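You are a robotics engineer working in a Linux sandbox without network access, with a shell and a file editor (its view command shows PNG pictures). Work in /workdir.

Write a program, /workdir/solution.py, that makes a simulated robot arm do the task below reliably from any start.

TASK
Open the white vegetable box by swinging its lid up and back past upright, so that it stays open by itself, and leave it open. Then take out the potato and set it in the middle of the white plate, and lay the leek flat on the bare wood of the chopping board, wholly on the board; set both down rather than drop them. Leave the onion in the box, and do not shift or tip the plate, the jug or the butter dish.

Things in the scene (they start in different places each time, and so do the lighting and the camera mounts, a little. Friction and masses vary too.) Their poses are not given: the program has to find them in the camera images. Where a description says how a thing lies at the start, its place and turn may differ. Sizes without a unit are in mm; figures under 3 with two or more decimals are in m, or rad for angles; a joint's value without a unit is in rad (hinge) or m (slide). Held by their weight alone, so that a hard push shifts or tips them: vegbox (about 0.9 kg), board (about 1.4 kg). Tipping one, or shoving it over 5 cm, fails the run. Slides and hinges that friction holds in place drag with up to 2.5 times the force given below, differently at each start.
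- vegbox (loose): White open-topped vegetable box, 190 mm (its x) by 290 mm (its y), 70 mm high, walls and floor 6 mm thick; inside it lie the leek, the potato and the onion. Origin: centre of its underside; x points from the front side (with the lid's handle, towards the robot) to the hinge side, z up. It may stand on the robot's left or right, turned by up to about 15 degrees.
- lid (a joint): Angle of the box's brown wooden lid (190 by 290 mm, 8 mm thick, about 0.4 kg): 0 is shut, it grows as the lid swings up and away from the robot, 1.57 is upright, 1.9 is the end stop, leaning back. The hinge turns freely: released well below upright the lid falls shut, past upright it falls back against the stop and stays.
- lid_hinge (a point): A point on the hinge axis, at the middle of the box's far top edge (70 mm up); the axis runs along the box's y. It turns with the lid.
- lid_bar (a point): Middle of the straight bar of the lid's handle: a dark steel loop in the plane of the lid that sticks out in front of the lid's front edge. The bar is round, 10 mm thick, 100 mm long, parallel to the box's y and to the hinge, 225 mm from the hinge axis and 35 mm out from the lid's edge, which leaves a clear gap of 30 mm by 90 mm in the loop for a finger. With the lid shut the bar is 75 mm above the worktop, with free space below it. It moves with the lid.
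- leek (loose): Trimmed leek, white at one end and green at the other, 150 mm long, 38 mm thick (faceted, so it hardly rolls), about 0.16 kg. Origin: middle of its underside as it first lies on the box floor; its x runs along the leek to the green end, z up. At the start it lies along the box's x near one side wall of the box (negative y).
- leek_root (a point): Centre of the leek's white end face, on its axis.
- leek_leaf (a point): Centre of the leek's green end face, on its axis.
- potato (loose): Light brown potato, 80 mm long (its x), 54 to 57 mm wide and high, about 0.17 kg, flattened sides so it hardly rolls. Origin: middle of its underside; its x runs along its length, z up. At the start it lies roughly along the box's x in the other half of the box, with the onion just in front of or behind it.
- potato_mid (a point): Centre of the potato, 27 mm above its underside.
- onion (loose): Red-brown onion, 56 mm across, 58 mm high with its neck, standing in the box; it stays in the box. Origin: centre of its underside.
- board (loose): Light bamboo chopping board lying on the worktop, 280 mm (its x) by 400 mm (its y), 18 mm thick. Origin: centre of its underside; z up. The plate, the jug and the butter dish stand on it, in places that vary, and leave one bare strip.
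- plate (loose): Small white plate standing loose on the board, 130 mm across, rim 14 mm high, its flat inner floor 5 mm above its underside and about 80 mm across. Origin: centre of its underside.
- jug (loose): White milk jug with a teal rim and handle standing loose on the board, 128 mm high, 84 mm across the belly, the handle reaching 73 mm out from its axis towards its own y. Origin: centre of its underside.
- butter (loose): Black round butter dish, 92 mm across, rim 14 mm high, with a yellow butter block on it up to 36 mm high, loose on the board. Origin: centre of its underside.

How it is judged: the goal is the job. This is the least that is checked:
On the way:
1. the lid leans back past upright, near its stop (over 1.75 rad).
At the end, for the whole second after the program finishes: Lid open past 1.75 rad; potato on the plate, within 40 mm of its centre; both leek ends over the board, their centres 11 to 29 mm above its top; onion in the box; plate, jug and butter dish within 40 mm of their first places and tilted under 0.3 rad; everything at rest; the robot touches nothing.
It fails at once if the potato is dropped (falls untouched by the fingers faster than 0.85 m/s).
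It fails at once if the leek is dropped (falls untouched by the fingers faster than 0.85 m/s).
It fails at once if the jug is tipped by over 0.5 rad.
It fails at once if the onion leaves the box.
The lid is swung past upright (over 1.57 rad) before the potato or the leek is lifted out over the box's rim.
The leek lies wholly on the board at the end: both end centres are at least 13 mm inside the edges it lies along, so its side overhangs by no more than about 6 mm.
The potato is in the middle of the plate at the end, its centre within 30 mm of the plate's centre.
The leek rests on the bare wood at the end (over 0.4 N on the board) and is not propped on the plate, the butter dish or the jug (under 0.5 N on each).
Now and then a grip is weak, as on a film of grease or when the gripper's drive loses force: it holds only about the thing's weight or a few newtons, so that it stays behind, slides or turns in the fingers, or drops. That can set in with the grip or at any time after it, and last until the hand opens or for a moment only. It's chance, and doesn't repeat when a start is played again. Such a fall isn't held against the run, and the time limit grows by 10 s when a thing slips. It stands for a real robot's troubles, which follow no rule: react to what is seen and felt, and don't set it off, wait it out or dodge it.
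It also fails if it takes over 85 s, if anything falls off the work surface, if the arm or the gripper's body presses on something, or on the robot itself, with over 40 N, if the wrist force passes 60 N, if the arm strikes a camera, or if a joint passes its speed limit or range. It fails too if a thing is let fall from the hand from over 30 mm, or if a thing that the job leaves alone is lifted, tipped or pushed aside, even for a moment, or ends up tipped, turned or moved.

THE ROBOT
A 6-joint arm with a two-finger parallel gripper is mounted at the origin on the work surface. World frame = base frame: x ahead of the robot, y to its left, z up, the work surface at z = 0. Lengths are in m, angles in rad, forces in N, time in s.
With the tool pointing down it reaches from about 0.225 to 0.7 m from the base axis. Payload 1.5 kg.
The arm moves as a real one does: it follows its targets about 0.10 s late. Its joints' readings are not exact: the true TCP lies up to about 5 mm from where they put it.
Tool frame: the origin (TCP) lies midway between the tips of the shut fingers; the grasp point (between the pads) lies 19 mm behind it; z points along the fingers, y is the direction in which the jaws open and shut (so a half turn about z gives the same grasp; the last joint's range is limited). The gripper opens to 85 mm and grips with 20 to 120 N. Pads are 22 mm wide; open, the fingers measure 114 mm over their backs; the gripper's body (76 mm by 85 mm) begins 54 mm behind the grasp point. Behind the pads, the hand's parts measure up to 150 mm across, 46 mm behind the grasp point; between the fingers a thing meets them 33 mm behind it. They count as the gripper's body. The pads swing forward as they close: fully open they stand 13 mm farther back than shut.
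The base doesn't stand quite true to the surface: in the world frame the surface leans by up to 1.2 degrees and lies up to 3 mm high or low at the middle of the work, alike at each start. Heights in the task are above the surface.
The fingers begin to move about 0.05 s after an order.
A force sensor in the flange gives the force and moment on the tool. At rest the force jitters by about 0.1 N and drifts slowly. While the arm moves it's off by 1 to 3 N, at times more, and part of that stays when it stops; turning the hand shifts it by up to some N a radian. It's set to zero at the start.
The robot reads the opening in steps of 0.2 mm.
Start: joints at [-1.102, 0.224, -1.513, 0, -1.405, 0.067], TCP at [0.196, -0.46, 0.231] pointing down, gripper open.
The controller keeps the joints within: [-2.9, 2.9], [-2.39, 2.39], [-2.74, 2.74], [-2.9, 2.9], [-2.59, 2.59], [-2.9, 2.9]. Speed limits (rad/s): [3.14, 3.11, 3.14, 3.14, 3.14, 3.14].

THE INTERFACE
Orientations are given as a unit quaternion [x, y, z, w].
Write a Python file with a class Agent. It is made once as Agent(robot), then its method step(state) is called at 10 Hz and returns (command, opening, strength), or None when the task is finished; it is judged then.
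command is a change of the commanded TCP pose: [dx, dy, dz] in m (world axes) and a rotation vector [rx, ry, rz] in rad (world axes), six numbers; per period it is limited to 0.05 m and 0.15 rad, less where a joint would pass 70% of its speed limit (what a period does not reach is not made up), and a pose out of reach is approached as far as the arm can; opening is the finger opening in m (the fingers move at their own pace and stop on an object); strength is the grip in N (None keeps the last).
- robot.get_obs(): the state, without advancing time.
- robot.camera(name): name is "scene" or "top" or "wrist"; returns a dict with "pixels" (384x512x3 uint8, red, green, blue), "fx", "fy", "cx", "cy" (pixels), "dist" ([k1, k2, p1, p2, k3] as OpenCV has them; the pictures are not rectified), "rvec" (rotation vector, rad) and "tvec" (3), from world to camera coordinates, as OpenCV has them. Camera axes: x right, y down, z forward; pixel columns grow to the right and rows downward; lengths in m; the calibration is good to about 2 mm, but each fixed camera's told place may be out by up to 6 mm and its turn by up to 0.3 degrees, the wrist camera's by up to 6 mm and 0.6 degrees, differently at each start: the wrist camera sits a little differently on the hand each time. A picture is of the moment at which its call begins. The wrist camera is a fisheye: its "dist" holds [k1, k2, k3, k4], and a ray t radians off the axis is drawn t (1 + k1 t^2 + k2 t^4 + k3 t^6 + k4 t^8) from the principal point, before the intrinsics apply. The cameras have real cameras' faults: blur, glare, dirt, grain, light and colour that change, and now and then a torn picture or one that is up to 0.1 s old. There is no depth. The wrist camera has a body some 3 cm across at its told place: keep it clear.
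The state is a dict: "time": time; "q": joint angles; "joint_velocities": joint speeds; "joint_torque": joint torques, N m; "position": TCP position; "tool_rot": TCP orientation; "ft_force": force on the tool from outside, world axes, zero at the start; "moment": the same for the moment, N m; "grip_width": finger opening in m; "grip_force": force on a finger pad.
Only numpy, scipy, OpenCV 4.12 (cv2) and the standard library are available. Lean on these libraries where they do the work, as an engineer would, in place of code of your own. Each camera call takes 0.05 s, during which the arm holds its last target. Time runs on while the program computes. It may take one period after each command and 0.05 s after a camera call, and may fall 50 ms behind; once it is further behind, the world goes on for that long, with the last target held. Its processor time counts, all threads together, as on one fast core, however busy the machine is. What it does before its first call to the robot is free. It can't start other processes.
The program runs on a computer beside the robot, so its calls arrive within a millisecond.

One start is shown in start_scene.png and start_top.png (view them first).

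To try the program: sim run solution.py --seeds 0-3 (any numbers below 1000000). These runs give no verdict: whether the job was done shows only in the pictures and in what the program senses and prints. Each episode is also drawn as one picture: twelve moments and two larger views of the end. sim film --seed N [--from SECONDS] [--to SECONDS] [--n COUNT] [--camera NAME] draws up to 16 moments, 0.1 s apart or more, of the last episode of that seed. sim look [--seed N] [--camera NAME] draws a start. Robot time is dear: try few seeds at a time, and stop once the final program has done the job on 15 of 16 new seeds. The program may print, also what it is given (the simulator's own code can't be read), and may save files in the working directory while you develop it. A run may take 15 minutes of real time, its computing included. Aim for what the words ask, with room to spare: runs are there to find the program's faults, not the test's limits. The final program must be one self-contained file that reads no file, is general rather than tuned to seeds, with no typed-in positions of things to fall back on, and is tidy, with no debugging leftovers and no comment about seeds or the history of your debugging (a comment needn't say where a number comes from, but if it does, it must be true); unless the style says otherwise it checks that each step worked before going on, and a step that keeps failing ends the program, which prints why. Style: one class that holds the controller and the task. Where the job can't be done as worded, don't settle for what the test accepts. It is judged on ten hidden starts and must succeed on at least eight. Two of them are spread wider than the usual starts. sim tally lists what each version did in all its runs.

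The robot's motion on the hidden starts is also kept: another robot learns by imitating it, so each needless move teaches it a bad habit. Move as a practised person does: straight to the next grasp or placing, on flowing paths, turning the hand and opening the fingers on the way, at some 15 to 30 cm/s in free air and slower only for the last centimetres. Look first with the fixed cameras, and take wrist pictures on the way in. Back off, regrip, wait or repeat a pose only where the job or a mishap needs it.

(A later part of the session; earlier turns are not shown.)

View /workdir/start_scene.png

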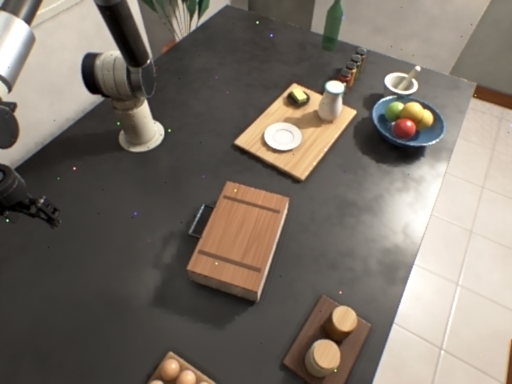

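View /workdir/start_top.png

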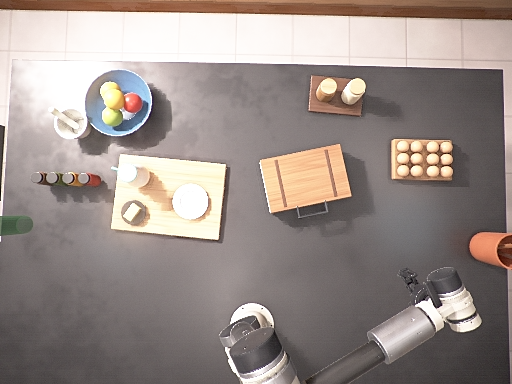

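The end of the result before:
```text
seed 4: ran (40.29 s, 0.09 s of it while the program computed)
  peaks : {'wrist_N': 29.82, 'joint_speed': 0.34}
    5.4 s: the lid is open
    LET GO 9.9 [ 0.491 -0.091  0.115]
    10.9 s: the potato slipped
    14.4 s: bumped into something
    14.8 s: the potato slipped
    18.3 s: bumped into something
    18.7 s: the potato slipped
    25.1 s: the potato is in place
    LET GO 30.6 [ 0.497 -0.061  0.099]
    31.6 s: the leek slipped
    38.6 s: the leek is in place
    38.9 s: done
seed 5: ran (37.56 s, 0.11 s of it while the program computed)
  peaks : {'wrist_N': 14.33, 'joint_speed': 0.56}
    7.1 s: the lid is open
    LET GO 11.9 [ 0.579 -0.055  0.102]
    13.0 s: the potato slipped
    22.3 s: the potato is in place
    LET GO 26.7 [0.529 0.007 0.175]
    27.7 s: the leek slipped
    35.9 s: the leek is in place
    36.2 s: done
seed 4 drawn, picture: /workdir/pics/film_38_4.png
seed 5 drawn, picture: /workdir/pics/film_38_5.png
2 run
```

View /workdir/pics/film_38_4.png

```bash
cd /workdir/dev; python3 an.py 5; cp ../pics/a.png ../pics/c.png; python3 an.py 4
```

View /workdir/pics/a.png

View /workdir/pics/b.png

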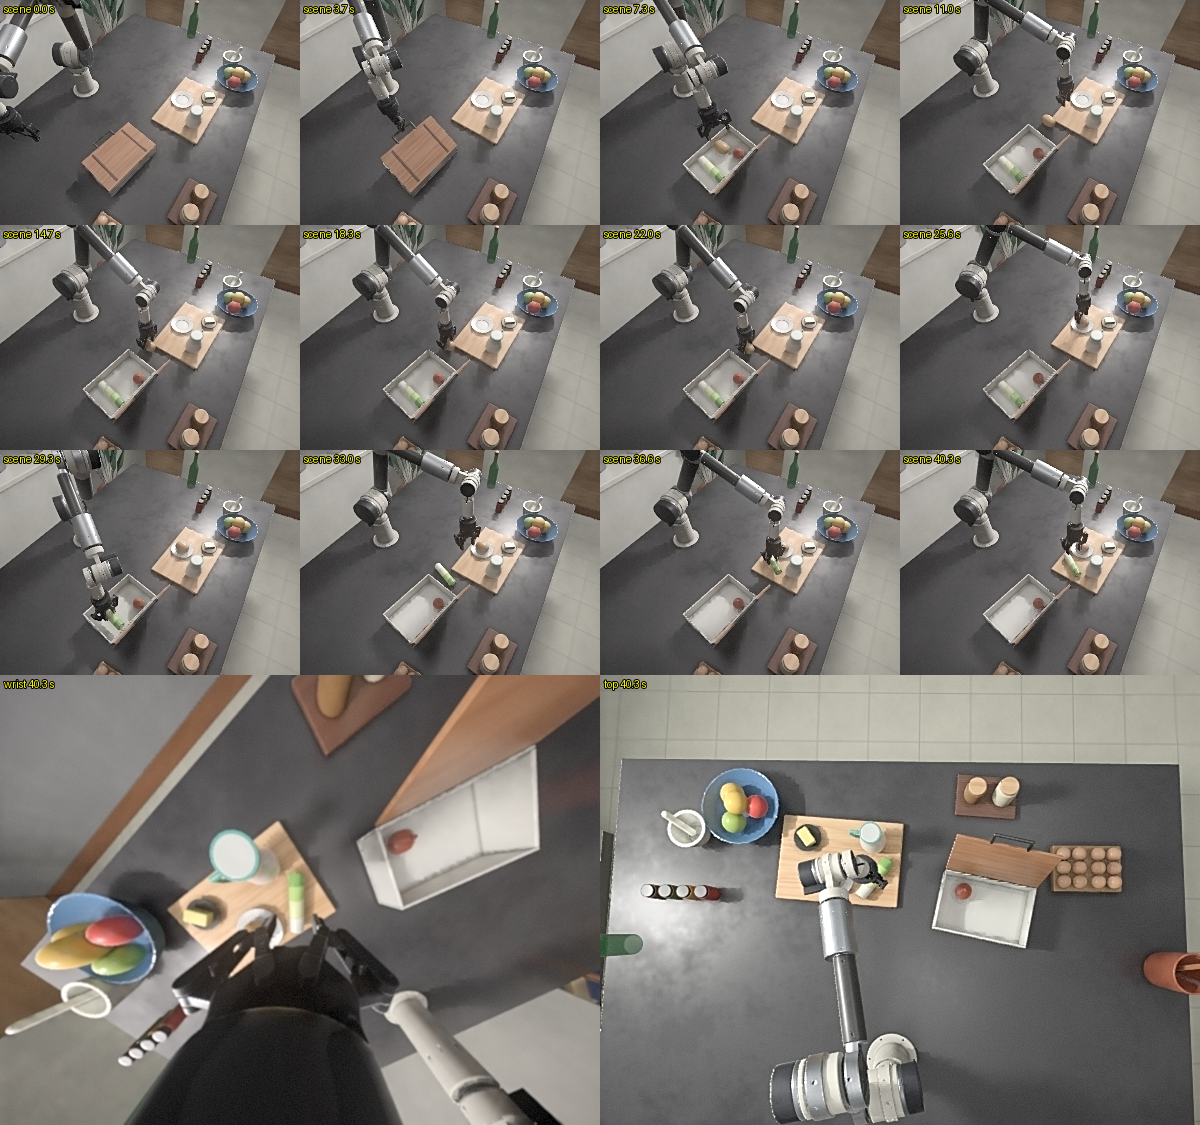

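```text
seed 5 mount [-0.0044 -0.0003 -0.0006] cpu [(0.0, 0.25), (7.1, 0.09), (25.5, 0.14), (31.0, 0.09)]
  refine box t=3.2 [ 0.5682  0.2001 -0.0044 -0.1069] [ 1.8  1.6 -4.4  0.6] 1.0
  refine box t=3.4 [ 0.5681  0.2003 -0.0041 -0.1063] [ 0.6  0.1 -4.1  0.1] 0.97
  search onion t=7.1 [ 0.5385  0.2674  0.006  -0.1063]  0.71
  refine onion t=7.1 [ 0.5386  0.267   0.006  -0.1063] [ 0.2 -0.4  0.   0. ] 1.0
  search potato t=7.1 [0.6255 0.2674 0.006  2.7735]  0.69
  refine potato t=7.1 [0.6244 0.2658 0.006  2.967 ] [-1.1 -1.5  0.  19.3] 1.0
  search leek t=7.1 [ 0.5685  0.1324  0.006  -0.1063]  0.74
  refine leek t=7.1 [ 0.5699  0.1323  0.006  -0.1332] [ 1.4 -0.1  0.  -2.7] 0.79
  refine potato t=8.8 [0.6239 0.265  0.0058 2.9963] [-0.5 -0.9 -0.2  2.9] 1.0
  refine potato t=9.1 [0.6239 0.2652 0.0047 3.0037] [ 0.1  0.2 -1.3  0.7] 1.0
  refine plate t=12.4 [ 0.5666 -0.1448  0.0178  0.    ] [ 1.2  6.2 -0.2  0. ] 0.59
  search potato t=14.3 [0.678  0.016  0.01   1.0472]  0.74
  refine potato t=14.3 [0.6816 0.02   0.     1.1676] [ 3.6  3.9  0.  12. ] 1.0
  refine potato t=15.5 [0.6818 0.0219 0.0123 1.17  ] [ 0.2  1.9 12.3  0.2] 1.0
  refine potato t=15.8 [0.6824 0.0229 0.0083 1.1797] [-1.7 -2.9  8.3  1. ] 1.0
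  refine plate t=20.6 [ 0.5666 -0.145   0.018   0.    ] [ 0.1 -0.2 -0.   0. ] 0.07
  refine potato t=22.3 [ 0.5658 -0.148   0.023   1.2917] [-0.7 -3.2  0.   1.2] 1.0
  refine leek t=24.1 [ 0.5634  0.1342 -0.0052 -0.1672] [ -6.5   1.9 -11.2  -3.4] 0.95
  refine leek t=24.4 [ 0.5631  0.1332 -0.0048 -0.1761] [  1.2  -0.9 -10.8  -0.9] 0.96
  search leek t=28.6 [ 0.5046 -0.0086  0.01    0.    ]  0.76
  refine leek t=28.6 [ 0.5042 -0.0031  0.     -0.0416] [-0.4  5.6  0.  -4.2] 0.92
  refine leek t=29.7 [ 0.504  -0.0013 -0.0031 -0.0561] [-0.2  1.7 -3.1 -1.4] 0.9
  refine leek t=29.9 [ 0.5036 -0.0018 -0.0048 -0.0516] [-0.1 -0.5 -4.8  0.4] 0.95
  refine board t=33.4 [ 0.4882 -0.2448 -0.0035 -0.0945] [-1.3 -1.  -3.5  0. ] 0.87
  refine leek t=35.9 [ 0.4586 -0.2596  0.0077  0.1044] [  0.3   0.5 -10.3   0.3] 0.95
seed 4 mount [-0.0013  0.0004 -0.0023] cpu [(0.0, 0.29), (5.4, 0.06), (28.9, 0.08), (34.9, 0.09)]
  refine box t=1.5 [ 0.4805 -0.2769 -0.0012 -0.2048] [ 6.3  7.3 -1.2  0.6] 0.97
  refine box t=1.8 [ 0.4804 -0.2767 -0.0012 -0.2033] [ 0.1  0.2 -1.2  0.2] 0.97
  search onion t=5.4 [ 0.5413 -0.2186  0.006  -0.2033]  0.71
  refine onion t=5.4 [ 0.5415 -0.2186  0.006  -0.2033] [0.2 0.1 0.  0. ] 1.0
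  search potato t=5.4 [ 0.4543 -0.2336  0.006  -0.2033]  0.63
  refine potato t=5.4 [ 0.4549 -0.2357  0.006  -0.1091] [ 0.7 -2.1  0.   9.4] 1.0
  search leek t=5.4 [ 0.4753 -0.3446  0.006  -0.2033]  0.56
  refine leek t=5.4 [ 0.4752 -0.345   0.006  -0.2186] [-0.1 -0.3  0.  -1.5] 0.82
  refine potato t=7.4 [ 0.4517 -0.2321  0.0051 -0.0972] [-3.3  3.6 -0.9  1.2] 1.0
  refine potato t=7.6 [ 0.4512 -0.2327  0.0046 -0.0923] [-0.3 -0.6 -1.4  0.5] 1.0
  search potato t=12.0 [ 0.486  -0.0267  0.01    2.8798]  0.55
  refine potato t=12.0 [ 0.484  -0.0286  0.      2.9751] [-2.  -1.9  0.   9.5] 1.0
  refine potato t=12.6 [ 0.4851 -0.0278  0.0102  2.9728] [ 1.1  0.9 10.2 -0.2] 0.97
  refine potato t=12.9 [ 0.4844 -0.029   0.0068  2.9834] [-1.8 -1.1  6.8  1.1] 0.98
  search potato t=16.1 [ 0.485  -0.0291  0.01    0.    ]  0.71
  refine potato t=16.1 [ 0.4832 -0.0286  0.     -0.1439] [ -1.9   0.5   0.  -14.4] 0.98
  refine potato t=16.6 [ 0.4849 -0.0289  0.0082 -0.1301] [ 1.7 -0.3  8.2  1.4] 0.93
  refine potato t=16.8 [ 0.4854 -0.0292  0.0069 -0.1278] [-0.3 -0.2  6.9  0.2] 0.89
  search potato t=20.0 [ 0.4821 -0.0453  0.01    0.    ]  0.77
  refine potato t=20.0 [ 0.4826 -0.0434  0.     -0.0781] [ 0.5  1.9  0.  -7.8] 1.0
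  refine potato t=20.5 [ 0.4842 -0.0436  0.0081 -0.0848] [ 1.6 -0.2  8.1 -0.7] 1.0
  refine potato t=20.7 [ 0.4846 -0.0442  0.0063 -0.0925] [-0.4 -0.4  6.3 -0.8] 1.0
  refine plate t=23.4 [0.5744 0.1998 0.0185 0.    ] [3.7 2.8 0.5 0. ] 1.0
  refine potato t=25.1 [ 0.5736  0.2001  0.023  -0.0916] [-0.8  0.2  0.   0.1] 0.71
  refine leek t=27.5 [ 0.4721 -0.347  -0.0081 -0.1992] [ -3.1  -2.  -14.1   1.9] 0.92
  refine leek t=27.8 [ 0.4723 -0.3451 -0.0063 -0.2019] [  1.6   1.6 -12.3  -0.3] 0.88
  search leek t=32.8 [ 0.4782 -0.0493  0.01    5.9341]  0.56
  refine leek t=32.8 [ 0.4769 -0.0513  0.      5.8821] [-1.3 -2.   0.  -5.2] 0.89
  refine leek t=33.5 [ 0.4769 -0.0504  0.0086  5.8767] [ 0.   0.8  8.6 -0.5] 0.9
  refine leek t=33.8 [ 0.4755 -0.0516  0.01    5.8685] [-2.2 -0.8 10.  -0.8] 0.75
  refine board t=36.1 [ 0.6315  0.1878  0.0004 -0.0656] [-4.   2.9  0.4  0. ] 0.74
  refine leek t=38.6 [0.5752 0.0691 0.0091 5.6341] [ 0.7  0.9 -8.9  0.6] 0.87
```

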